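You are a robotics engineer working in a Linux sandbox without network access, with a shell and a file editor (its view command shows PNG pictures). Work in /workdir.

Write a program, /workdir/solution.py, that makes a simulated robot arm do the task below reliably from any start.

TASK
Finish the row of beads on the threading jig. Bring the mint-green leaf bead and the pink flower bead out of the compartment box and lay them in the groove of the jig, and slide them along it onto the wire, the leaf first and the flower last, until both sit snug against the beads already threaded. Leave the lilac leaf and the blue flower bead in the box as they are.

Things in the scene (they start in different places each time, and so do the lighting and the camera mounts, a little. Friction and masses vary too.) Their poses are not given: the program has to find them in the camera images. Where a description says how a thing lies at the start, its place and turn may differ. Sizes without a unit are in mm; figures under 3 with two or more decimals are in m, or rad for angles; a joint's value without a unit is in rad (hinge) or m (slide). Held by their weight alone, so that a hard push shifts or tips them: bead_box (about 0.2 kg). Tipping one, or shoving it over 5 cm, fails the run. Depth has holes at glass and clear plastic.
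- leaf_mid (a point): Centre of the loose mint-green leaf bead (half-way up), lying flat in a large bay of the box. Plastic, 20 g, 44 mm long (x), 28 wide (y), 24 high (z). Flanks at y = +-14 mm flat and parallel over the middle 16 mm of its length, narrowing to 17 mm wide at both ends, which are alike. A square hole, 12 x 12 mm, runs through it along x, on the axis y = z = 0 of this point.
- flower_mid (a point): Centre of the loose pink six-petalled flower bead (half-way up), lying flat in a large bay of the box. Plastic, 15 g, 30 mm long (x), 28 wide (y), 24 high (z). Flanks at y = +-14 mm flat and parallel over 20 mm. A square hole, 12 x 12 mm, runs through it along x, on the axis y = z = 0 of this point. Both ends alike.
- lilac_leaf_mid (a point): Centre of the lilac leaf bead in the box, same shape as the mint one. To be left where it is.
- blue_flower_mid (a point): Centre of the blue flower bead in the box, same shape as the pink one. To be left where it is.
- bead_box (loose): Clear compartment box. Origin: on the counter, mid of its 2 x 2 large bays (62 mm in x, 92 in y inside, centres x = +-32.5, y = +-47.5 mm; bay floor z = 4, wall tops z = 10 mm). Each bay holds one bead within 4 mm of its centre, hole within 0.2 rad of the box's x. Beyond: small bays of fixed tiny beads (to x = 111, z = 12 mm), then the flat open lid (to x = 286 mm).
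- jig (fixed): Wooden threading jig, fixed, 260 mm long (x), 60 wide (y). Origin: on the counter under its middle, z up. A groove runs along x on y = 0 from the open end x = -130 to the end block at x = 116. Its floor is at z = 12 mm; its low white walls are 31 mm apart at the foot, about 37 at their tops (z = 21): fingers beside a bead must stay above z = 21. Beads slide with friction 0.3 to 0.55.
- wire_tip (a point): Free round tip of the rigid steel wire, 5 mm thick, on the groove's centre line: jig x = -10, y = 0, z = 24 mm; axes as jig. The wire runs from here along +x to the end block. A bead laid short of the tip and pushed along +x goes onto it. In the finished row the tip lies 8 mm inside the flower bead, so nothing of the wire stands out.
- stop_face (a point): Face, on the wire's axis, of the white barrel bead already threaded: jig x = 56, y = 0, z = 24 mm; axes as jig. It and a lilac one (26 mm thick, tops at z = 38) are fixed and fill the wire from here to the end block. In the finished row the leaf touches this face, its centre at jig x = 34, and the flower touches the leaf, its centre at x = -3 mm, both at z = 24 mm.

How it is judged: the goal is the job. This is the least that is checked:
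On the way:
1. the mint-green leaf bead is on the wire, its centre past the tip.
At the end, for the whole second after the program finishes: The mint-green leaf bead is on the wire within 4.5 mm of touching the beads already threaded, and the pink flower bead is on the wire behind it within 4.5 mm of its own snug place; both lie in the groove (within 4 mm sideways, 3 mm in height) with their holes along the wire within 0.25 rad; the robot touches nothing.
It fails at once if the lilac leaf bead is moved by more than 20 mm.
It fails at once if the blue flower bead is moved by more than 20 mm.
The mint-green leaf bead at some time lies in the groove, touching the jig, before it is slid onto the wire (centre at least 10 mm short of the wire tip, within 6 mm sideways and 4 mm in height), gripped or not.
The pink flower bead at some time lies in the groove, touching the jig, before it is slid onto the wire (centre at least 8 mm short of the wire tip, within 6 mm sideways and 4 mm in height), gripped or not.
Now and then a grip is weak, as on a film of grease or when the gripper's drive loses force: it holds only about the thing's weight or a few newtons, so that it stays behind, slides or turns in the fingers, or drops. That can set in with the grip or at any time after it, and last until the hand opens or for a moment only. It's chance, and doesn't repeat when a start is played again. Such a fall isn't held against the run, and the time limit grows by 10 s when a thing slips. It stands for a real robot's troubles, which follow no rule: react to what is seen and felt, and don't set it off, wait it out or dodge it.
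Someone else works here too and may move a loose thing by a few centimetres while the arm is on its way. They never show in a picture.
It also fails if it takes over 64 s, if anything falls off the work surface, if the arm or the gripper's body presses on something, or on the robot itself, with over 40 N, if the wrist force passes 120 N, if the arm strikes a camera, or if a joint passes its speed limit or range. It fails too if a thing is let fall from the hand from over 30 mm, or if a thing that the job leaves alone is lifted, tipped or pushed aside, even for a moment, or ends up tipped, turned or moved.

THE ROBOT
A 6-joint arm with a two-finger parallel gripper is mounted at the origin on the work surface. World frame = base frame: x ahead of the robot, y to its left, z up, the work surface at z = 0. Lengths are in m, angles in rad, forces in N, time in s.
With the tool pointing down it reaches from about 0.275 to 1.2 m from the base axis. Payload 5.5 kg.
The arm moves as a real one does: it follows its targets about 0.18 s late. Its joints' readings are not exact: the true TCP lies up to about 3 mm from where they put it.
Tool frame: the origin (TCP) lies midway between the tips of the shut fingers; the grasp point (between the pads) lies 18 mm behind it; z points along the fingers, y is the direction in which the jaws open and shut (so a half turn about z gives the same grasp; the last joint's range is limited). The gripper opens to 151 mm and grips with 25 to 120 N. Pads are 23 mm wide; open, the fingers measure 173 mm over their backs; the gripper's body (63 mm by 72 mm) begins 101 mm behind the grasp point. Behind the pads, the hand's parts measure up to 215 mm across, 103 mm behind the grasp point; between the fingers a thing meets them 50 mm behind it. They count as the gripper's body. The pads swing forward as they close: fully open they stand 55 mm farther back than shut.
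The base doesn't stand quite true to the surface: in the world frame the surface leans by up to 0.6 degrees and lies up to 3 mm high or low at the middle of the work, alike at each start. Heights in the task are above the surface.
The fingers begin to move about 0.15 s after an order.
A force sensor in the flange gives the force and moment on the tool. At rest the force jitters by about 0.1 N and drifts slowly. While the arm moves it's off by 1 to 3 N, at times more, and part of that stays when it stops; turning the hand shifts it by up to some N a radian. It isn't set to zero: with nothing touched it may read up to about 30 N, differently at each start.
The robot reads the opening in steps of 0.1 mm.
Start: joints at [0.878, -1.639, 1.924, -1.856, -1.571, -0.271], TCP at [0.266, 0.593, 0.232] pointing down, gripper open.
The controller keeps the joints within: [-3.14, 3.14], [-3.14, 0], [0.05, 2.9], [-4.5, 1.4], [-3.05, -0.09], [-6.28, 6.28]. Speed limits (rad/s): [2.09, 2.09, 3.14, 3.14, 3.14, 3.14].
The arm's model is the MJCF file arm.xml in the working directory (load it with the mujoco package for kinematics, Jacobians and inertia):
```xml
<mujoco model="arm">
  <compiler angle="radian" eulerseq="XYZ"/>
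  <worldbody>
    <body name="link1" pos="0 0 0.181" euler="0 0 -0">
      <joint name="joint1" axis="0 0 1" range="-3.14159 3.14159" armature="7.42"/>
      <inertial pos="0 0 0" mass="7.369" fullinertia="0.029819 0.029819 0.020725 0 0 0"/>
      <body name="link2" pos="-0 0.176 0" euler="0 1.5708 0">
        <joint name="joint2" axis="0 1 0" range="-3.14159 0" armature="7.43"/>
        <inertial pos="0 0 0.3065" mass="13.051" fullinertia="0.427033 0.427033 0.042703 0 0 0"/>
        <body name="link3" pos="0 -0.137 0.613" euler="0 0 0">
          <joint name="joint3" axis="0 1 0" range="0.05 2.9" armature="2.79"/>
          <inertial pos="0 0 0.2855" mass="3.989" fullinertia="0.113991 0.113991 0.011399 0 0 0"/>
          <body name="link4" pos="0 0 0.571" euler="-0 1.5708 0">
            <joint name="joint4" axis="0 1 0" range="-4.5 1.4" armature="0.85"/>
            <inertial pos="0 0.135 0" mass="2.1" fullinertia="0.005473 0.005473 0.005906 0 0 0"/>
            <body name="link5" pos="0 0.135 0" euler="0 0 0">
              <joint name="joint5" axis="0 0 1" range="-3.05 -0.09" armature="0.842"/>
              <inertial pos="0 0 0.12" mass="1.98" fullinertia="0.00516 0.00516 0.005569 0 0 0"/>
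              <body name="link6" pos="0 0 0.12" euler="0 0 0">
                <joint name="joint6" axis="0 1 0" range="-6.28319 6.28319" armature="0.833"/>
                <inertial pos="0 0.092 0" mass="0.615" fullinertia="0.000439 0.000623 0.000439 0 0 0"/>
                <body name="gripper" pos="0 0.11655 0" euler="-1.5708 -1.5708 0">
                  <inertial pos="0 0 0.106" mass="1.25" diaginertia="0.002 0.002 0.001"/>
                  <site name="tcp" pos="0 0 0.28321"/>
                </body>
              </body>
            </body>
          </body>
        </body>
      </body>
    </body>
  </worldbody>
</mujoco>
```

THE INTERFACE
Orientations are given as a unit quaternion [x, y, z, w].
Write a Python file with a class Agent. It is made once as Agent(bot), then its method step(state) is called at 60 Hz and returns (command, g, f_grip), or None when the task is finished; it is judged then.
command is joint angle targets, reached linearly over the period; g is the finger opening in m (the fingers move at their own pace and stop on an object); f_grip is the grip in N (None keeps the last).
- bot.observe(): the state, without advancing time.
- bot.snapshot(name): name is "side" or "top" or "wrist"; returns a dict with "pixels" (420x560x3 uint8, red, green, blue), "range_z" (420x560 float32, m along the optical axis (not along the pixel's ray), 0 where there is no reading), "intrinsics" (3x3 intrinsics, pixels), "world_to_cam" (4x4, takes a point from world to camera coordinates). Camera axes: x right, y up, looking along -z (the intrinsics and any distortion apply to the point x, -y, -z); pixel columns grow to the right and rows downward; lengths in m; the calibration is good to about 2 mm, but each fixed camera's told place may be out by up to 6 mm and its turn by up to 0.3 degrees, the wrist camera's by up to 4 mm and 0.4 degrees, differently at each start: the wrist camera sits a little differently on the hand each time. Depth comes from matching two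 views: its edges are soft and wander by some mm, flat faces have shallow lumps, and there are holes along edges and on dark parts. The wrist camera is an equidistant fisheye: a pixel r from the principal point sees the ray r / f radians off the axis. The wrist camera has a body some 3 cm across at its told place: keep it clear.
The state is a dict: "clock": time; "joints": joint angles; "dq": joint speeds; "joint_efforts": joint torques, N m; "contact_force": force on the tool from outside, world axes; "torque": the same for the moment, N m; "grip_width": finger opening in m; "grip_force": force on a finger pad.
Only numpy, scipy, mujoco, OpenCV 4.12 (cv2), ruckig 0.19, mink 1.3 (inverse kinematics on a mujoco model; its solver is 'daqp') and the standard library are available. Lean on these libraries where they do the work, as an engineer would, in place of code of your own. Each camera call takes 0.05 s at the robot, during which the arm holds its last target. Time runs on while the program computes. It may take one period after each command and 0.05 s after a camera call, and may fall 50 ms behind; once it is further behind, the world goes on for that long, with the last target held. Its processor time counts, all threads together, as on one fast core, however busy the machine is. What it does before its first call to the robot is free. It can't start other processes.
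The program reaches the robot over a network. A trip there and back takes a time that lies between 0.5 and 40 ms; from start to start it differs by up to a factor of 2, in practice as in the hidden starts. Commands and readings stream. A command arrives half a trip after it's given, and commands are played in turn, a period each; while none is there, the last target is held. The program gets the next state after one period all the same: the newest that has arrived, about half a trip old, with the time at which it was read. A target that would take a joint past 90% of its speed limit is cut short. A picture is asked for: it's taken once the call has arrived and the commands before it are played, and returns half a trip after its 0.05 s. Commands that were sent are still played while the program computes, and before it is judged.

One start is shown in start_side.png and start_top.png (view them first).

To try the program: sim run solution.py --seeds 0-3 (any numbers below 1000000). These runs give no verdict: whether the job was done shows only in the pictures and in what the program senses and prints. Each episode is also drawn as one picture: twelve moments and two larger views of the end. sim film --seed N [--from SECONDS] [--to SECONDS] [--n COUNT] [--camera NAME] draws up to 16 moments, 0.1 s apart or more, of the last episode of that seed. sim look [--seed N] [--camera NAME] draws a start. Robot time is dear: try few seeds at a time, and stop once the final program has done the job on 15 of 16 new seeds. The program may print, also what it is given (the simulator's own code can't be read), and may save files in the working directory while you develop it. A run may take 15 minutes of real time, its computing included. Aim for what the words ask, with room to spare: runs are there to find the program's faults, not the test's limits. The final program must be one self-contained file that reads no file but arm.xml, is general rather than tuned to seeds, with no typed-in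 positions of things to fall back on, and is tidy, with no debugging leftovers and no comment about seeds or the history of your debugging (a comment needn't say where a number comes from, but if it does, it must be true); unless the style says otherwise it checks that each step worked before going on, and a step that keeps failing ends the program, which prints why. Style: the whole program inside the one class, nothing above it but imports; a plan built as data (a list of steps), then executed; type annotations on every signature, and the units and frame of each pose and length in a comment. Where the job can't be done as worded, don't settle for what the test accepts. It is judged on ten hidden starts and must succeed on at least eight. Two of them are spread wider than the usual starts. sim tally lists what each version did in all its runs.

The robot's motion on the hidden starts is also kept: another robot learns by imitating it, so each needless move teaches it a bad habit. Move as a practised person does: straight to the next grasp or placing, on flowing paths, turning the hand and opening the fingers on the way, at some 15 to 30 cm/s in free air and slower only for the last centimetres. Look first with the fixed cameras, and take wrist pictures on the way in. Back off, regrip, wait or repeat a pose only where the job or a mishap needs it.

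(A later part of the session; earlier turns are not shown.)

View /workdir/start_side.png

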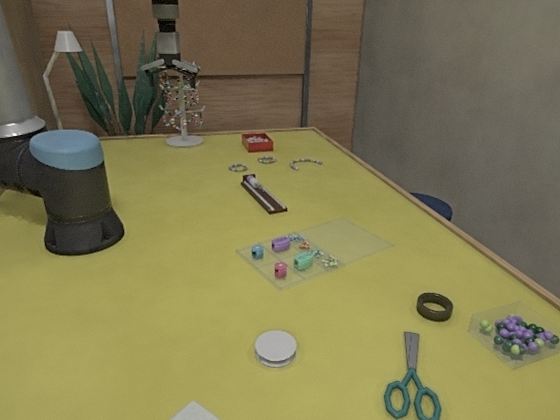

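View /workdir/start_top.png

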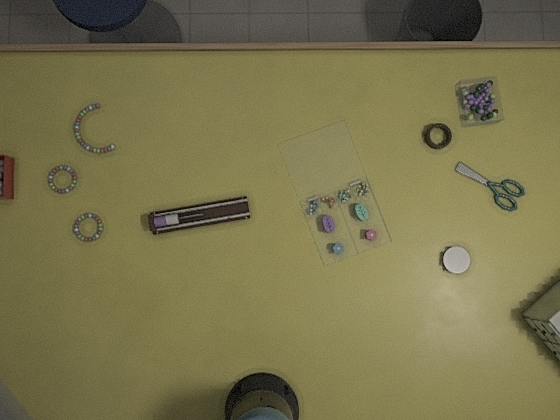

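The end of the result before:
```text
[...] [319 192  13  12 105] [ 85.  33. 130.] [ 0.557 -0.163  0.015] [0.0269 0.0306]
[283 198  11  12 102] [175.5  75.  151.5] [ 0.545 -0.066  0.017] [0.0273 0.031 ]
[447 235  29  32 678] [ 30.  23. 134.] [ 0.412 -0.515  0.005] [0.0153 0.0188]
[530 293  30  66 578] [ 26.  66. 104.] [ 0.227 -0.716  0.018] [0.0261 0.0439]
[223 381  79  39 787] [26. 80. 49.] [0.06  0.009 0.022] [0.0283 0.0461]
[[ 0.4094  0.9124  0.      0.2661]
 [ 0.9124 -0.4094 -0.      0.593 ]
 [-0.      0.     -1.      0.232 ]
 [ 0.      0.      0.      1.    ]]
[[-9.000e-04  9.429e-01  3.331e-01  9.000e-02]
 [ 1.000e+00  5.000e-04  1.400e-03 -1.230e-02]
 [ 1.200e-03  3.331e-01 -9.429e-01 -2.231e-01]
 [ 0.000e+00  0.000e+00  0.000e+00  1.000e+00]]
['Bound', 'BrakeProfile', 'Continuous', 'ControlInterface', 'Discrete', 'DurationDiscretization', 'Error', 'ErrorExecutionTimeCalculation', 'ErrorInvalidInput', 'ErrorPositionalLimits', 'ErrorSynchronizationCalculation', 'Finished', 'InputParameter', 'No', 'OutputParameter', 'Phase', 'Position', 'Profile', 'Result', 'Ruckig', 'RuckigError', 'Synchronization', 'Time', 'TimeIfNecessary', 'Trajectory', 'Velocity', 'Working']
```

```bash
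cd /workdir; cat > dev/explore.py <<'E'
import numpy as np, pickle, os, cv2, mujoco, mink, time
class Agent:
    def __init__(s, bot):
        s.m=mujoco.MjModel.from_xml_path('arm.xml'); s.cfg=mink.Configuration(s.m); s.d=mujoco.MjData(s.m)
        s.task=mink.FrameTask('tcp','site',1,1)
        s.bot=bot; s.gen=s.run(); s.log=[]; s.pics=[]; s.g=.151
    def fk(s,q):
        s.d.qpos[:]=q; mujoco.mj_kinematics(s.m,s.d); R=s.d.site_xmat[0].reshape(3,3)
        return np.r_[s.d.site_xpos[0],np.arctan2(R[1,0],R[0,0])]
    def ik(s,p):
        c,n=np.cos(p[3]),np.sin(p[3])
        s.task.set_target(mink.SE3.from_rotation_and_translation(mink.SO3.from_matrix(np.array([[c,n,0],[n,-c,0],[0,0,-1.]])),p[:3]))
        for _ in range(2): s.cfg.integrate_inplace(mink.solve_ik(s.cfg,[s.task],1.,'daqp',limits=[]),1.)
        return s.cfg.q
    def step(s,st):
        s.st=st
        try: next(s.gen)
        except StopIteration:
            i=len([f for f in os.listdir('/workdir/data') if f.startswith('e')])
            pickle.dump((s.log,s.pics),open(f'/workdir/data/e{i}.pkl','wb')); return None
        t=time.process_time(); q=s.ik(s.p); t=time.process_time()-t
        s.log.append(np.r_[st['clock'],s.p,s.fk(st['joints']),st['contact_force'],st['grip_width'],st['grip_force'],s.g,t,st['torque']])
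        return q,s.g,30.
    def move(s,p,T):
        a=s.p.copy();p=np.array(p);n=int(T*60)
        for i in range(1,n+1):
            u=i/n; s.p=a+(p-a)*(10*u**3-15*u**4+6*u**5); yield
    def wait(s,T):
        for _ in range(int(T*60)): yield
    def snap(s,tag,cam='wrist'):
        d=s.bot.snapshot(cam); d.update(tag=tag,st=s.st,after=s.bot.observe(),cmd=s.p.copy()); s.pics.append(d); return d
    def touch(s,d,v,lim,thr=5):
        f0=s.st['contact_force'].copy(); a=s.p.copy(); d=np.array(d)
        while np.linalg.norm(s.p-a)<lim and -(s.st['contact_force']-f0)@d[:3]<thr:
            s.p=s.p+d*v/60; yield
        print('touch',s.st['clock'],s.p,s.fk(s.st['joints']),s.st['contact_force']-f0)
        s.p=s.fk(s.st['joints'])
        yield from s.wait(.5)
    def run(s):
        s.cfg.update(s.st['joints']); s.p=s.fk(s.st['joints'])
        t=s.snap('top','top'); s.snap('start')
        K=t['intrinsics'];z=t['range_z'];v,u=np.mgrid[:420,:560]
        P=np.stack([(u-K[0,2])/K[0,0]*z,-(v-K[1,2])/K[1,1]*z,-z],-1);T=np.linalg.inv(t['world_to_cam']);P=P@T[:3,:3].T+T[:3,3]
        leaf=np.array([.446,-.22]); fl=np.array([.504,-.228]); jig=np.array([.523,.045]); jy=np.pi/2+.16
        ex=np.array([np.cos(jy),np.sin(jy)])
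        s.g=.055
        yield from s.move([*(jig-.05*ex),.15,jy],2.5); yield from s.wait(.4); s.snap('jig150')
        yield from s.move([*(jig-.05*ex),.08,jy],.8); yield from s.wait(.4); s.snap('jig80')
        yield from s.move([*leaf,.15,-.05],2); yield from s.wait(.4); s.snap('box150')
        g=s.move([*leaf,.05,-.05],1)
        for i,_ in enumerate(g):
            yield
            if i==30: s.snap('moving')
        yield from s.wait(.4); s.snap('box50')
        yield from s.move([*fl,.06,-.05],1); yield from s.wait(.4); s.snap('fl60')
        yield from s.move([.42,-.06,.06,-.05],1); s.g=.028; yield from s.wait(.8); s.snap('w28')
        s.g=0; yield from s.wait(.8); s.snap('w0')
        yield from s.move([.42,-.06,.010,-.05],1); yield from s.wait(.3)
        yield from s.touch([0,0,-1,0],.008,.02); s.snap('touch0')
        yield from s.move([.42,-.06,.010,-.05],.5); s.g=.028; yield from s.wait(.8)
        yield from s.touch([0,0,-1,0],.008,.02); s.snap('touch28')
        yield from s.move([.42,-.06,.005,-.05],.5); s.g=.055; yield from s.wait(.8)
        yield from s.touch([0,0,-1,0],.008,.025); s.snap('touch55')
        yield from s.move([.42,-.06,.06,-.05],.8)
E
sim run dev/explore.py --seeds 0; python -c "
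import pickle,cv2,numpy as np
log,pics=pickle.load(open('data/e0.pkl','rb'))
I=[p['pixels'][...,::-1] for p in pics[2:11]]
cv2.imwrite('data/v.png',np.vstack([np.hstack(I[k:k+3]) for k in (0,3,6)]))
for p in pics: print(p['tag'],p['st']['clock'],p['after']['clock'],p['st']['grip_width'])
"; python -c "import matplotlib"
```

View /workdir/data/v.png

```text
seed 0: ran (24.53 s)
  peaks (forces smoothed over 0.04 s; joint_speed as a share of its limit): {'wrist_N': 31.09, 'joint_speed': 0.49}
  printed:
    touch 15.2167 [ 0.42   -0.06   -0.0012 -0.05  ] [ 4.20024585e-01 -6.00421312e-02  2.69226877e-04 -5.00014716e-02] [-5.22841311  0.98591159 11.56476233]
    touch 18.625 [ 0.42   -0.06   -0.0024 -0.05  ] [ 0.4200248  -0.06003655 -0.00093706 -0.05000522] [-3.08348107  0.1186294   9.15146765]
    touch 21.8667 [ 0.42       -0.06       -0.00606667 -0.05      ] [ 0.42003428 -0.06004778 -0.0045906  -0.05000633] [-3.84585283  1.67297025 11.12857456]
seed 0 drawn, picture: /workdir/pics/film_3_0.png
1 run
top 0.0 0.0583 0.150756
start 0.0 0.1167 0.150756
jig150 3.0167 3.0833 0.054978
jig80 4.2833 4.35 0.054978
box150 6.75 6.8167 0.054978
moving 7.3333 7.4 0.054978
box50 8.2833 8.3417 0.054978
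fl60 9.7417 9.8 0.054978
w28 11.6 11.6583 0.02805
w0 12.4583 12.5167 0.0
touch0 15.7167 15.775 0.0
touch28 19.125 19.1833 0.027948
touch55 22.3667 22.425 0.054978
Traceback (most recent call last):
  File "<string>", line 1, in <module>
    import matplotlib
ModuleNotFoundError: No module named 'matplotlib'
```

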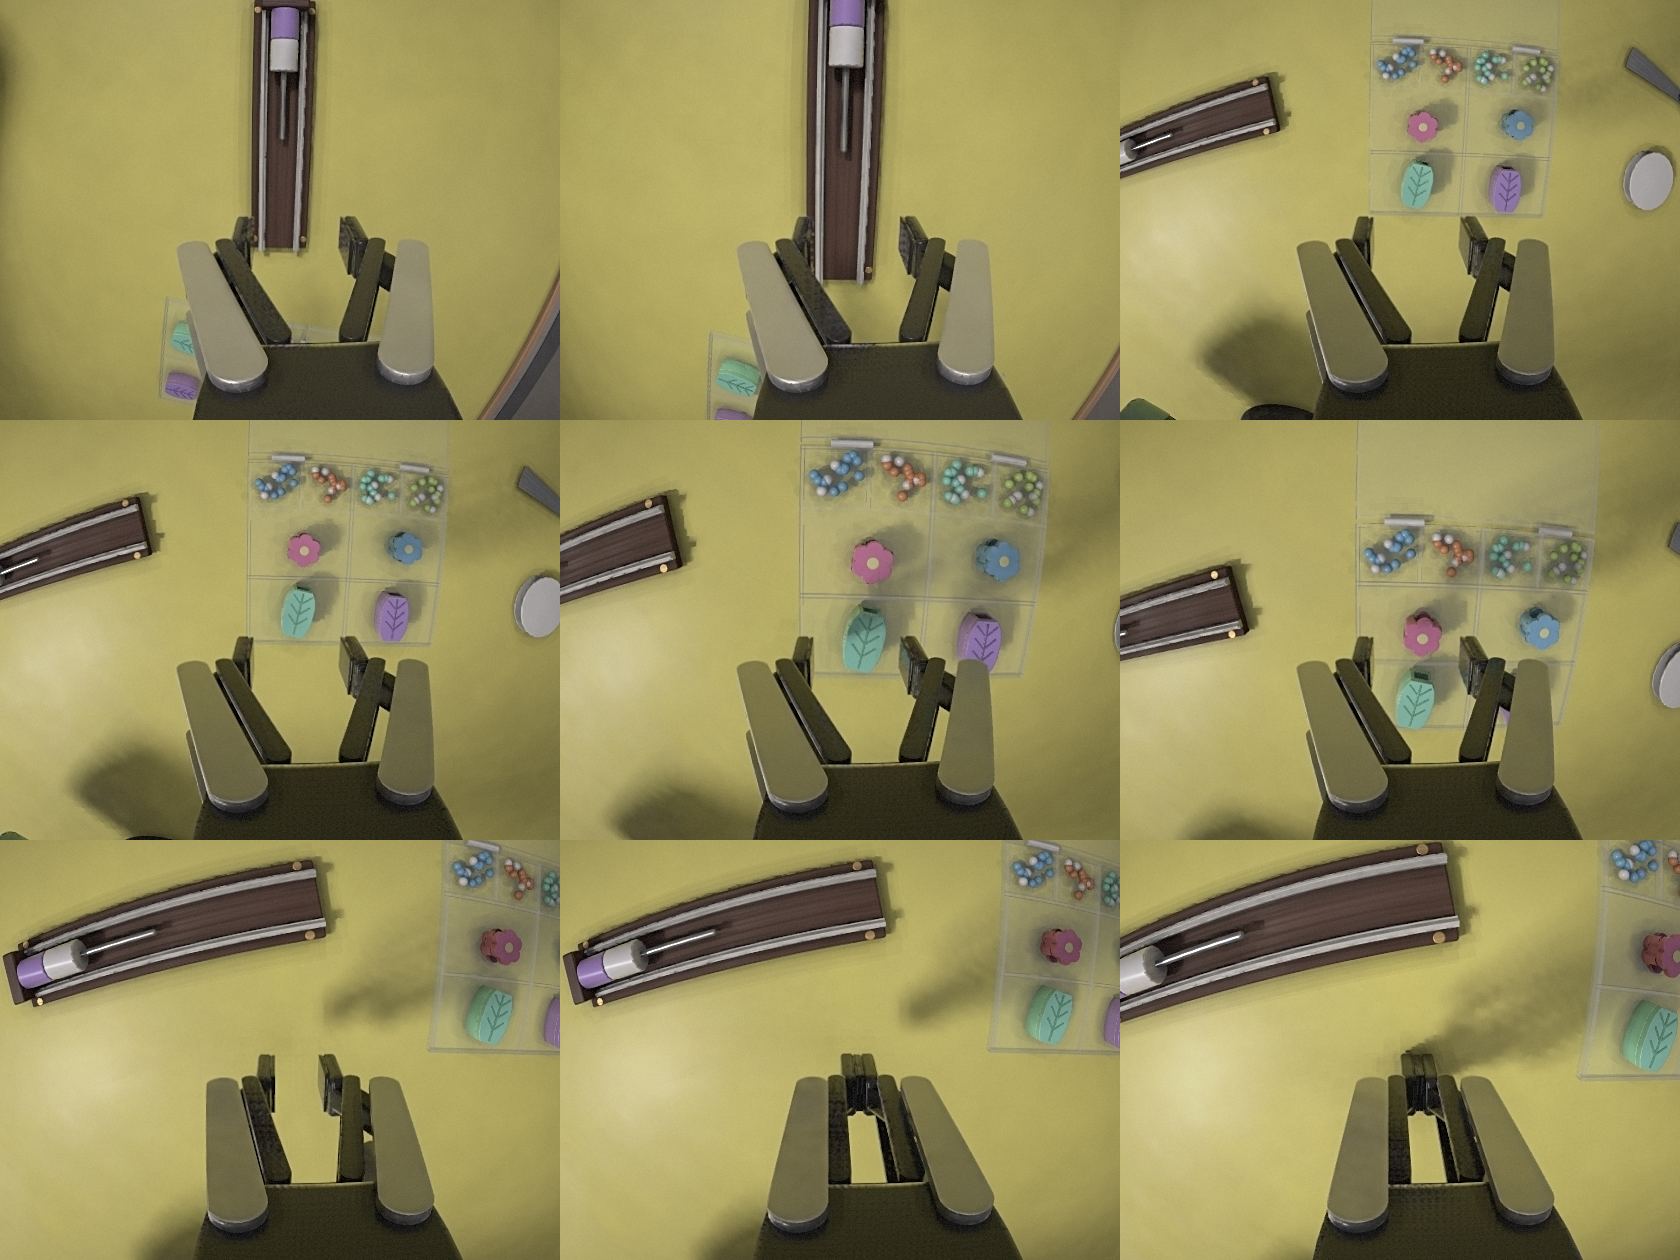

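```bash
cd /workdir; python -c "
import pickle,cv2,numpy as np
np.set_printoptions(suppress=True,linewidth=200,precision=2)
log,pics=pickle.load(open('data/e0.pkl','rb'));L=np.array(log)
print('ik ms',L[:,15].mean()*1e3,L[:,15].max()*1e3)
for r in L[(L[:,0]>15.0)&(L[:,0]<15.7)]: print('%.3f'%r[0],r[3]*1e3 .__round__(),r[5:8]*1e3,r[9:12])
print()
for r in L[(L[:,0]>6.7)&(L[:,0]<8.3)][::2]: print('%.3f'%r[0],r[1:4]*1e3,r[5:8]*1e3,r[9:12])
print()
for r in L[(L[:,0]<1.5)][::4]: print('%.3f'%r[0],r[12:15]*1e3,r[9:12])
P={p['tag']:p for p in pics}
def both(p,sl):
    z=p['range_z'][sl];lo,hi=np.percentile(z[z>0],[20,99])
    c=cv2.applyColorMap((np.clip((z-lo)/(hi-lo),0,1)*255).astype('u1'),cv2.COLORMAP_TURBO); c[z==0]=0
    return cv2.resize(np.hstack([p['pixels'][sl][...,::-1],c]),None,fx=4,fy=4,interpolation=cv2.INTER_NEAREST)
cv2.imwrite('data/v.png',np.vstack([both(P['box50'],np.s_[100:280,210:400]),both(P['jig80'],np.s_[20:280,210:400])]))
"
```

View /workdir/data/v.png

```text
ik ms 0.25004266716196105 2.972429999999804
15.017 0.26666666666667815 [420.   -60.     1.83] [  7.92   3.35 -13.  ]
15.033 0.13333333333334482 [420.  -60.    1.7] [  8.24   3.29 -12.75]
15.050 1.1492543028346347e-14 [420.   -60.     1.57] [  8.16   3.21 -12.43]
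15.067 -0.13333333333332184 [420.   -60.     1.43] [  8.01   3.53 -12.74]
15.083 -0.26666666666665517 [420.  -60.    1.3] [  7.86   3.75 -12.65]
15.100 -0.39999999999998853 [420.   -60.     1.17] [  8.23   3.75 -12.48]
15.117 -0.5333333333333219 [420.   -60.     1.03] [  7.98   3.43 -12.67]
15.133 -0.6666666666666553 [420.  -60.    0.9] [  7.71   3.55 -12.54]
15.150 -0.7999999999999886 [420.   -60.     0.77] [  7.36   3.44 -12.77]
15.167 -0.933333333333322 [420.   -60.     0.63] [  7.5    3.43 -12.55]
15.183 -1.0666666666666555 [420.  -60.    0.5] [  7.77   3.57 -12.57]
15.200 -1.1999999999999889 [420.   -60.     0.37] [  7.34   3.15 -10.26]
15.217 0.26922687690189573 [420.02 -60.04   0.27] [ 3.46  4.21 -1.34]
15.233 0.26922687690189573 [420.06 -60.11   0.22] [-0.81  6.08  8.14]
15.250 0.26922687690189573 [420.07 -60.16   0.17] [-4.72  8.74 16.17]
15.267 0.26922687690189573 [420.08 -60.2    0.15] [-7.47 10.25 21.87]
15.283 0.26922687690189573 [420.09 -60.21   0.16] [-7.42 10.67 20.85]
15.300 0.26922687690189573 [420.09 -60.21   0.18] [-5.89  9.83 16.92]
15.317 0.26922687690189573 [420.09 -60.2    0.21] [-4.25  8.83 13.09]
15.333 0.26922687690189573 [420.08 -60.19   0.22] [-2.82  8.35  9.52]
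15.350 0.26922687690189573 [420.08 -60.17   0.24] [-1.62  7.41  6.92]
15.367 0.26922687690189573 [420.08 -60.16   0.26] [-0.67  7.24  4.15]
15.383 0.26922687690189573 [420.07 -60.15   0.27] [0.23 6.48 2.19]
15.400 0.26922687690189573 [420.07 -60.14   0.28] [1.22 6.2  0.59]
15.417 0.26922687690189573 [420.06 -60.13   0.29] [ 1.44  5.75 -0.82]
15.433 0.26922687690189573 [420.06 -60.13   0.3 ] [ 2.44  5.66 -2.  ]
15.450 0.26922687690189573 [420.05 -60.12   0.31] [ 3.23  5.51 -2.96]
15.467 0.26922687690189573 [420.05 -60.11   0.31] [ 3.5   5.05 -3.86]
15.483 0.26922687690189573 [420.05 -60.11   0.32] [ 3.46  5.12 -4.39]
15.500 0.26922687690189573 [420.05 -60.1    0.32] [ 4.22  4.61 -5.18]
15.517 0.26922687690189573 [420.05 -60.1    0.33] [ 4.17  4.39 -5.67]
15.533 0.26922687690189573 [420.04 -60.1    0.33] [ 4.52  4.53 -6.16]
15.550 0.26922687690189573 [420.04 -60.1    0.33] [ 4.73  4.2  -6.61]
15.567 0.26922687690189573 [420.04 -60.1    0.34] [ 4.98  4.48 -6.64]
15.583 0.26922687690189573 [420.04 -60.09   0.34] [ 5.06  4.38 -6.95]
15.600 0.26922687690189573 [420.04 -60.09   0.34] [ 5.02  3.85 -6.85]
15.617 0.26922687690189573 [420.04 -60.09   0.34] [ 5.33  4.13 -7.08]
15.633 0.26922687690189573 [420.04 -60.09   0.34] [ 5.43  4.27 -7.48]
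15.650 0.26922687690189573 [420.04 -60.09   0.34] [ 5.49  4.   -7.5 ]
15.667 0.26922687690189573 [420.04 -60.09   0.34] [ 5.32  4.17 -7.68]
15.683 0.26922687690189573 [420.04 -60.09   0.34] [ 5.94  4.15 -7.69]

6.717 [ 446. -220.  150.] [ 446.03 -219.94  149.98] [  7.96   3.76 -12.89]
6.750 [ 446. -220.  150.] [ 446.02 -219.96  149.99] [  8.35   4.13 -12.61]
6.850 [ 446.   -220.    149.88] [ 446.01 -219.99  150.  ] [  8.31   3.93 -12.8 ]
6.883 [ 446.   -220.    149.49] [ 446.   -219.99  149.99] [  7.94   4.05 -13.02]
6.917 [ 446.   -220.    148.68] [ 446.   -219.99  149.99] [  7.93   3.9  -12.98]
6.950 [ 446.   -220.    147.34] [ 446.01 -220.    149.95] [  7.9    4.12 -12.57]
6.983 [ 446.   -220.    145.41] [ 446.02 -220.02  149.82] [  7.9    4.1  -12.61]
7.017 [ 446.   -220.    142.85] [ 446.05 -220.04  149.54] [  7.93   3.89 -12.7 ]
7.050 [ 446.   -220.    139.65] [ 446.07 -220.07  149.  ] [  8.06   3.43 -12.23]
7.083 [ 446.   -220.    135.83] [ 446.11 -220.1   148.13] [  8.29   3.87 -12.28]
7.117 [ 446.   -220.    131.42] [ 446.14 -220.14  146.84] [  7.95   4.17 -11.71]
7.150 [ 446.   -220.    126.48] [ 446.17 -220.17  145.08] [  8.1    3.78 -11.31]
7.183 [ 446.   -220.    121.09] [ 446.2  -220.2   142.75] [  8.02   4.16 -11.61]
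7.217 [ 446.   -220.    115.34] [ 446.23 -220.23  139.96] [  8.08   4.23 -12.05]
7.250 [ 446.   -220.    109.31] [ 446.24 -220.24  136.58] [  8.1    3.44 -12.98]
7.283 [ 446.   -220.    103.12] [ 446.24 -220.24  132.67] [  8.6    3.39 -12.03]
7.317 [ 446.   -220.     96.88] [ 446.29 -220.29  128.34] [  8.47   3.47 -11.93]
7.417 [ 446.   -220.     90.69] [ 446.24 -220.25  113.34] [  7.42   3.38 -14.06]
7.450 [ 446.   -220.     84.66] [ 446.06 -220.07  108.94] [  8.18   3.79 -14.36]
7.483 [ 446.   -220.     78.91] [ 446.02 -220.02  105.12] [  8.46   4.05 -12.71]
7.517 [ 446.   -220.     73.52] [ 446.11 -220.12  101.28] [  8.58   3.84 -12.08]
7.550 [ 446.   -220.     68.58] [ 446.21 -220.22   97.09] [  8.62   4.09 -12.13]
7.583 [ 446.   -220.     64.17] [ 446.27 -220.28   92.54] [  9.13   3.58 -12.9 ]
7.617 [ 446.   -220.     60.35] [ 446.28 -220.29   87.73] [  8.44   3.68 -12.87]
7.650 [ 446.   -220.     57.15] [ 446.26 -220.27   82.85] [  7.95   3.04 -12.9 ]
7.683 [ 446.   -220.     54.59] [ 446.22 -220.23   78.05] [  7.45   3.52 -12.93]
7.717 [ 446.   -220.     52.66] [ 446.16 -220.17   73.45] [  8.47   3.95 -13.66]
7.750 [ 446.   -220.     51.32] [ 446.11 -220.12   69.19] [  7.9    3.66 -13.35]
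7.783 [ 446.   -220.     50.51] [ 446.05 -220.06   65.34] [  8.55   4.41 -14.07]
7.817 [ 446.   -220.     50.12] [ 446.05 -220.07   62.04] [  8.52   3.46 -13.53]
7.850 [ 446. -220.   50.] [ 445.98 -219.99   59.14] [  8.7    3.56 -13.37]
7.883 [ 446. -220.   50.] [ 445.92 -219.93   56.77] [  8.15   3.59 -13.01]
7.917 [ 446. -220.   50.] [ 445.88 -219.89   54.91] [  8.33   4.67 -13.37]
7.950 [ 446. -220.   50.] [ 445.88 -219.89   53.57] [  8.02   3.68 -13.34]
7.983 [ 446. -220.   50.] [ 445.88 -219.89   52.52] [  7.96   3.23 -13.37]
8.017 [ 446. -220.   50.] [ 445.89 -219.89   51.77] [  8.15   3.24 -12.87]
8.050 [ 446. -220.   50.] [ 445.9  -219.91   51.24] [  8.49   4.05 -13.17]
8.083 [ 446. -220.   50.] [ 445.92 -219.93   50.86] [  8.65   3.88 -12.87]
8.117 [ 446. -220.   50.] [ 445.94 -219.94   50.6 ] [  8.29   3.9  -12.67]
8.150 [ 446. -220.   50.] [ 445.95 -219.96   50.42] [  8.34   3.93 -12.65]
8.183 [ 446. -220.   50.] [ 445.96 -219.97   50.29] [  8.47   3.61 -12.67]
8.217 [ 446. -220.   50.] [ 445.97 -219.98   50.2 ] [  8.2    3.64 -12.49]
8.250 [ 446. -220.   50.] [ 445.98 -219.98   50.14] [  8.28   3.47 -12.27]
8.283 [ 446. -220.   50.] [ 445.98 -219.99   50.1 ] [  8.17   3.62 -12.66]

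0.000 [150.76   0.    55.  ] [  4.19   7.61 -12.72]
0.183 [150.76   0.    55.  ] [  4.3    7.76 -12.72]
0.250 [150.76   0.    55.  ] [  4.06   7.43 -12.73]
0.317 [147.19   0.    55.  ] [  3.92   7.51 -12.54]
0.383 [139.84   0.    55.  ] [  3.74   7.81 -12.58]
0.450 [130.76   0.    55.  ] [  3.9    8.   -12.58]
0.517 [120.16   0.    55.  ] [  3.75   8.44 -13.37]
0.583 [108.12   0.    55.  ] [  2.54   9.14 -13.73]
0.650 [94.86  0.   55.  ] [  3.36   9.54 -12.28]
0.717 [81.91  0.   55.  ] [  3.02   8.96 -13.43]
0.783 [71.2  0.  55. ] [  2.23   9.65 -12.67]
0.850 [60.49  0.   55.  ] [  3.76   8.1  -12.66]
0.917 [55.08  0.   55.  ] [  3.1    8.5  -13.72]
0.983 [54.98  0.   55.  ] [  2.73   8.57 -13.54]
1.050 [54.98  0.   55.  ] [  3.02   8.9  -12.86]
1.117 [54.98  0.   55.  ] [  2.13   9.53 -12.95]
1.183 [54.98  0.   55.  ] [  3.24   8.54 -12.85]
1.250 [54.98  0.   55.  ] [  2.46   8.4  -12.47]
1.317 [54.98  0.   55.  ] [  1.43   8.77 -13.66]
1.383 [54.98  0.   55.  ] [  3.39  10.1  -12.92]
1.450 [54.98  0.   55.  ] [  2.33   7.04 -13.1 ]
```

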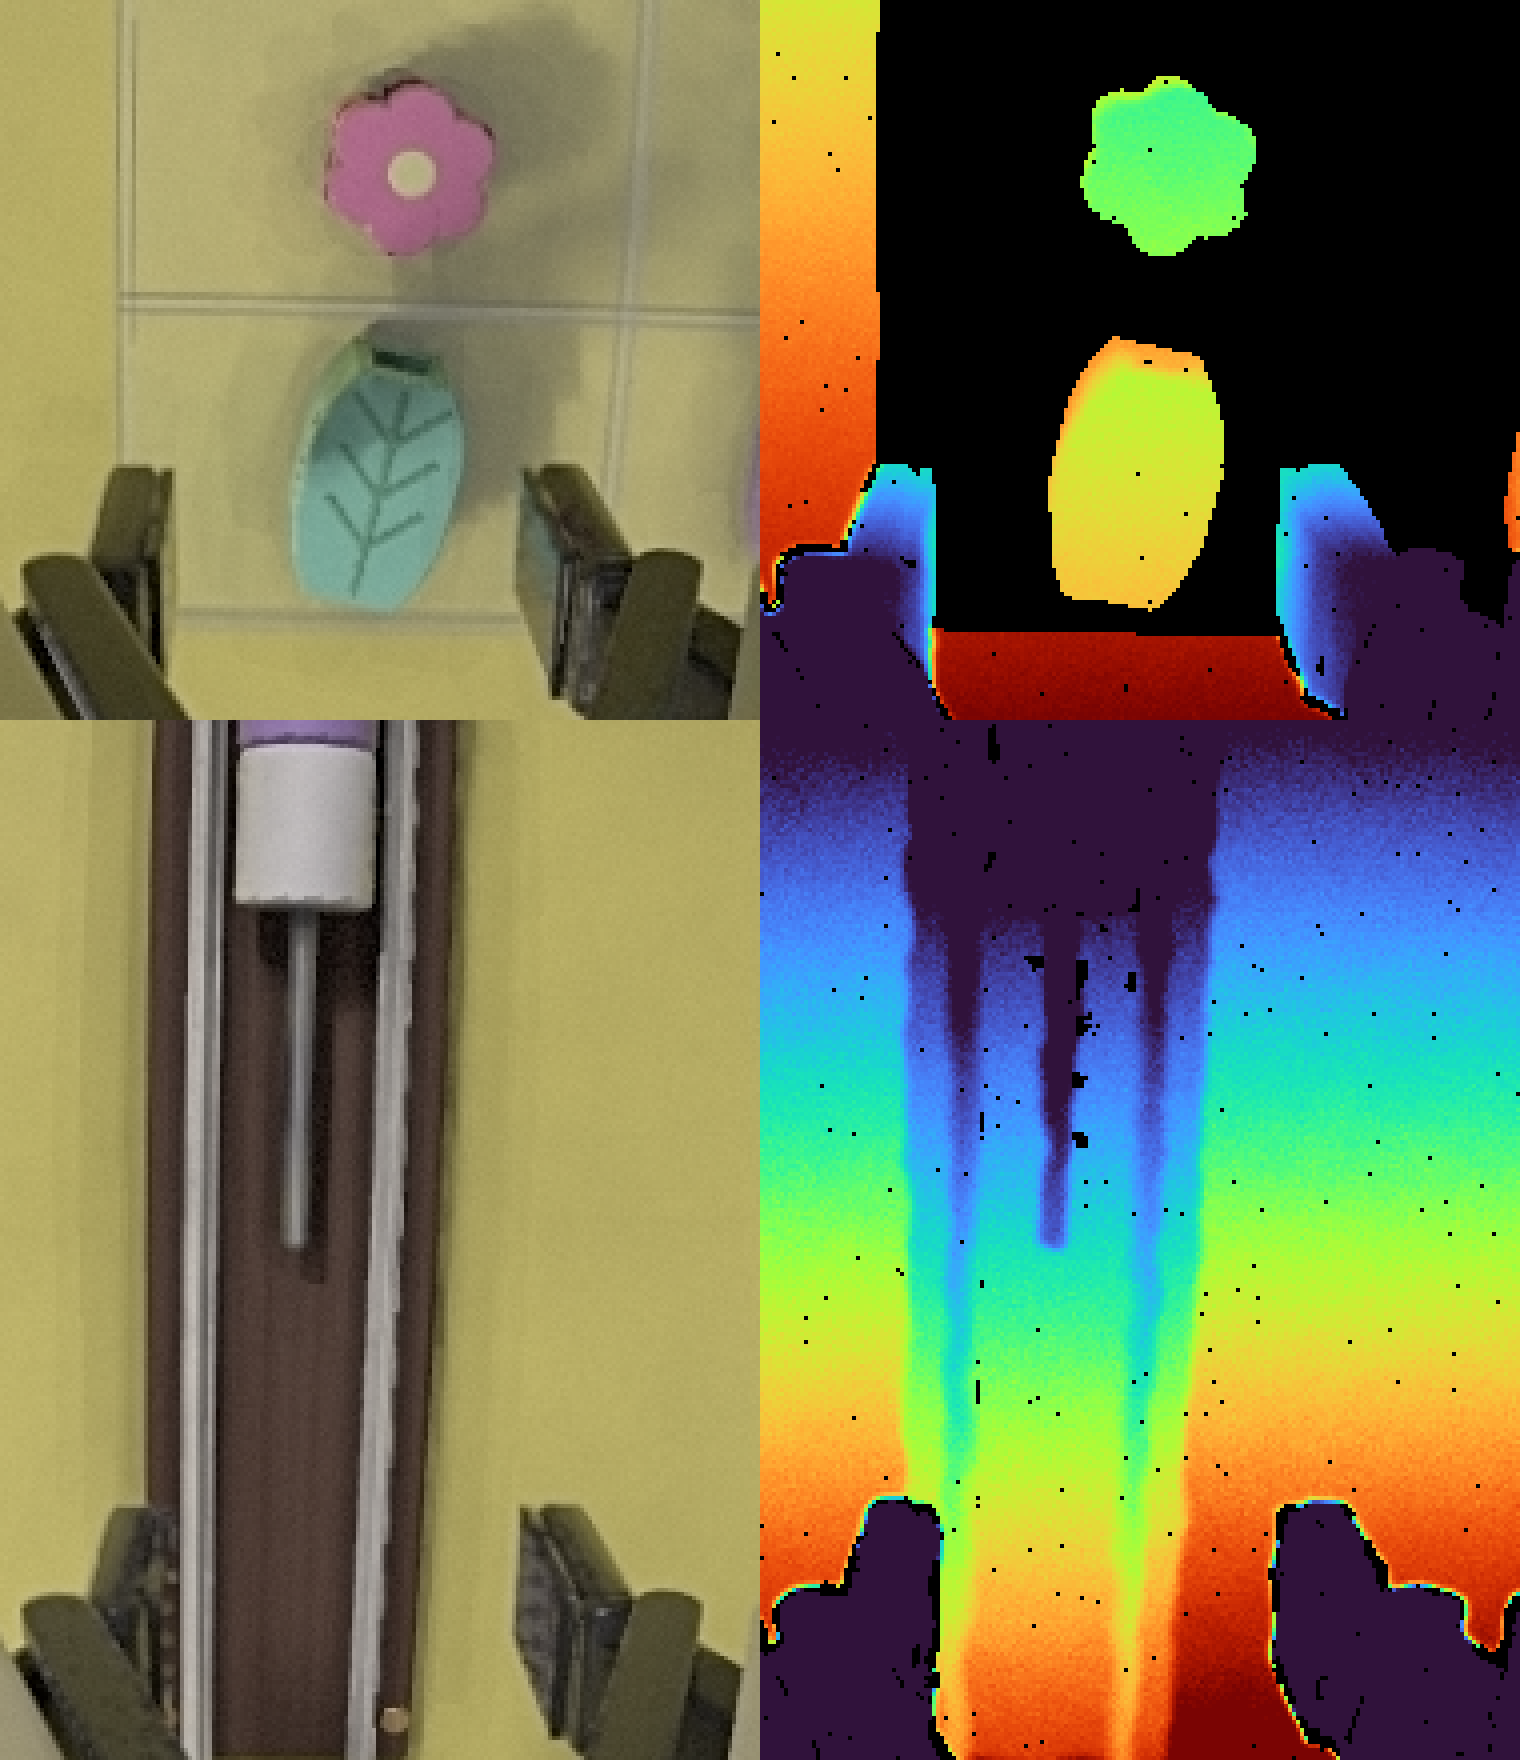

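```bash
cd /workdir; cat > dev/a.py <<'E'
import pickle,cv2,numpy as np,mujoco
np.set_printoptions(suppress=True,linewidth=200,precision=2)
m=mujoco.MjModel.from_xml_path('arm.xml');d=mujoco.MjData(m)
def fk(q):
    d.qpos[:]=q;mujoco.mj_kinematics(m,d);T=np.eye(4);T[:3,:3]=d.site_xmat[0].reshape(3,3);T[:3,3]=d.site_xpos[0];return T
log,pics=pickle.load(open('data/e0.pkl','rb'));P={p['tag']:p for p in pics}
K=P['start']['intrinsics'];v,u=np.mgrid[:420,:560];x=(u-K[0,2])/K[0,0];y=(v-K[1,2])/K[1,1];r=np.hypot(x,y);k=np.tan(r)/r
rays=np.stack([x*k,-y*k,-np.ones_like(x)],-1)
M=np.linalg.inv(fk(P['start']['st']['joints']))@np.linalg.inv(P['start']['world_to_cam'])
def cloud(p,T=None):
    T=np.linalg.inv(p['world_to_cam']) if T is None else T
    return (rays*p['range_z'][...,None])@T[:3,:3].T+T[:3,3]
if __name__=='__main__':
  for t,p in P.items():
    if t=='top':continue
    W=cloud(p);hsv=cv2.cvtColor(p['pixels'],cv2.COLOR_RGB2HSV);ok=p['range_z']>0
    Q=W[ok&(abs(W[...,2])<.01)&(r<.6)]
    for th in(.004,.002,.002):
        A=np.c_[Q[:,:2]-[.45,-.06],np.ones(len(Q))];c=np.linalg.lstsq(A,Q[:,2],rcond=None)[0];e=Q[:,2]-A@c;Q=Q[abs(e)<th]
    print(t,'plane',c*1e3,'%.2f'%(e.std()*1e3),'hand',(np.linalg.inv(p['world_to_cam'])@np.linalg.inv(M))[:3,3]*1e3,fk(p['after']['joints'])[:3,3]*1e3)
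    for nm,lo,hi in(('mint',55,85),('pink',155,180)):
        mk=(ok&(hsv[...,0]>lo)&(hsv[...,0]<hi)&(hsv[...,1]>35)&(W[...,2]>.022)&(W[...,2]<.04)).astype('u1')
        n,l,st,_=cv2.connectedComponentsWithStats(mk)
        if n>1 and st[1:,4].max()>100:
            b=l==1+st[1:,4].argmax();print('    ',nm,W[b].mean(0)*1e3,np.median(W[b][:,2])*1e3,np.percentile(hsv[b],[5,50,95],axis=0).ravel())
  ims=[]
  for p in [pickle.load(open(f'data/p{i}.pkl','rb'))['wrist'] for i in(0,1)]:
    row=[]
    for sl in(np.s_[235:305,105:175],np.s_[235:305,415:485]):
        H=cloud(p,M)[sl];c=cv2.applyColorMap((np.clip((H[...,0]+.015)/.04,0,1)*255).astype('u1'),cv2.COLORMAP_TURBO);c[p['range_z'][sl]==0]=0
        row+=[p['pixels'][sl][...,::-1],c]
    ims.append(np.hstack(row))
  cv2.imwrite('data/v.png',cv2.resize(np.vstack(ims),None,fx=6,fy=6,interpolation=cv2.INTER_NEAREST))
E
python dev/a.py
```

View /workdir/data/v.png

```text
start plane [-9.04 -7.06  2.86] 0.84 hand [266.12 593.04 232.01] [266.12 593.04 232.01]
jig150 plane [-14.04 -11.64   2.98] 0.77 hand [530.94  -4.31 150.  ] [530.95  -4.33 150.  ]
     mint [ 432.97 -224.25   32.07] 32.88028027081488 [ 60.    47.   129.85  77.    66.   160.    79.    81.   170.  ]
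jig80 plane [-14.08 -11.72   2.78] 0.72 hand [530.95  -4.36  80.11] [530.95  -4.36  80.06]
     mint [ 442.63 -224.24   31.08] 32.508701782502534 [ 62.    47.45 129.    75.    66.5  163.    79.    83.   174.55]
box150 plane [-11.14   0.31   2.68] 0.76 hand [ 446.02 -219.97  149.99] [ 446.01 -219.98  149.99]
     mint [ 439.51 -225.42   30.57] 30.760694087135278 [ 65.  45. 138.  78.  68. 171.  80.  83. 180.]
     pink [ 496.89 -232.96   29.58] 29.789992969405986 [166.   72.  147.1 168.   93.  168.  177.   99.  173. ]
moving plane [-11.38   0.58   2.44] 0.74 hand [ 446.32 -220.32  124.78] [ 446.31 -220.32  115.82]
     mint [ 439.59 -225.43   30.25] 30.453902189515407 [ 65.75  46.   137.    78.    68.   169.    80.    82.   177.  ]
     pink [ 496.8  -232.93   29.44] 29.637059406610987 [166.   72.  150.2 167.   94.  167.  176.  100.  173. ]
box50 plane [-11.06   0.33   2.34] 0.68 hand [ 445.99 -219.99   50.09] [ 445.99 -219.99   50.05]
     mint [ 440.17 -225.91   30.32] 30.384223804672484 [ 64.  48. 105.  78.  69. 154.  80.  82. 172.]
     pink [ 497.41 -233.14   29.49] 29.56891021820543 [166.  73. 137. 167.  96. 164. 176. 100. 174.]
fl60 plane [-10.84   0.11   2.49] 0.70 hand [ 503.94 -227.99   59.99] [ 503.96 -227.99   59.99]
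     mint [ 441.4  -225.79   30.4 ] 30.504022537506003 [ 61.   46.3 130.   78.   67.  174.   80.   83.  181. ]
     pink [ 498.44 -233.1    29.77] 29.854713896618147 [166.  74. 132. 167.  98. 160. 178. 102. 169.]
w28 plane [-10.32  -0.69   1.89] 0.70 hand [420. -60.  60.] [420. -60.  60.]
     mint [ 440.09 -222.99   29.26] 29.872763741303043 [ 60.  49. 117.  78.  67. 151.  80.  82. 170.]
     pink [ 497.31 -231.48   29.17] 29.282281192441918 [166.  78. 100. 168.  97. 112. 178. 103. 121.]
w0 plane [-10.38  -0.64   1.89] 0.69 hand [420. -60.  60.] [420. -60.  60.]
     mint [ 440.14 -222.87   29.26] 29.81674435955273 [ 60.  49. 119.  78.  67. 154.  80.  83. 172.]
     pink [ 497.25 -231.39   29.18] 29.30211845625541 [166.  78. 101. 168.  97. 112. 178. 103. 122.]
touch0 plane [-10.28  -0.54   1.63] 0.65 hand [420.04 -60.09   0.34] [420.04 -60.09   0.35]
     mint [ 440.42 -222.36   28.96] 29.603577390337755 [ 62.  51. 116.  78.  68. 152.  80.  83. 172.]
     pink [ 497.35 -227.78   28.96] 28.996222501581126 [166.  83. 101. 167. 100. 113. 178. 105. 121.]
touch28 plane [-10.25  -0.59   1.63] 0.66 hand [420.04 -60.08  -0.87] [420.04 -60.08  -0.86]
     mint [ 440.35 -222.49   28.86] 29.547978908560204 [ 61.   52.  116.   78.   68.  152.   80.   83.2 173. ]
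     pink [ 497.24 -227.22   28.93] 28.959408257742403 [166.   84.   99.  167.  100.  114.  178.  105.4 122. ]
touch55 plane [-10.31  -0.42   1.61] 0.65 hand [420.04 -60.08  -4.52] [420.04 -60.08  -4.51]
     mint [ 440.32 -222.47   28.88] 29.545364035522994 [ 61.  54. 114.  78.  68. 153.  80.  84. 173.]
     pink [ 496.78 -225.95   28.85] 28.899978813208993 [166.    86.05  99.   167.   100.   115.   178.   106.   124.  ]
```

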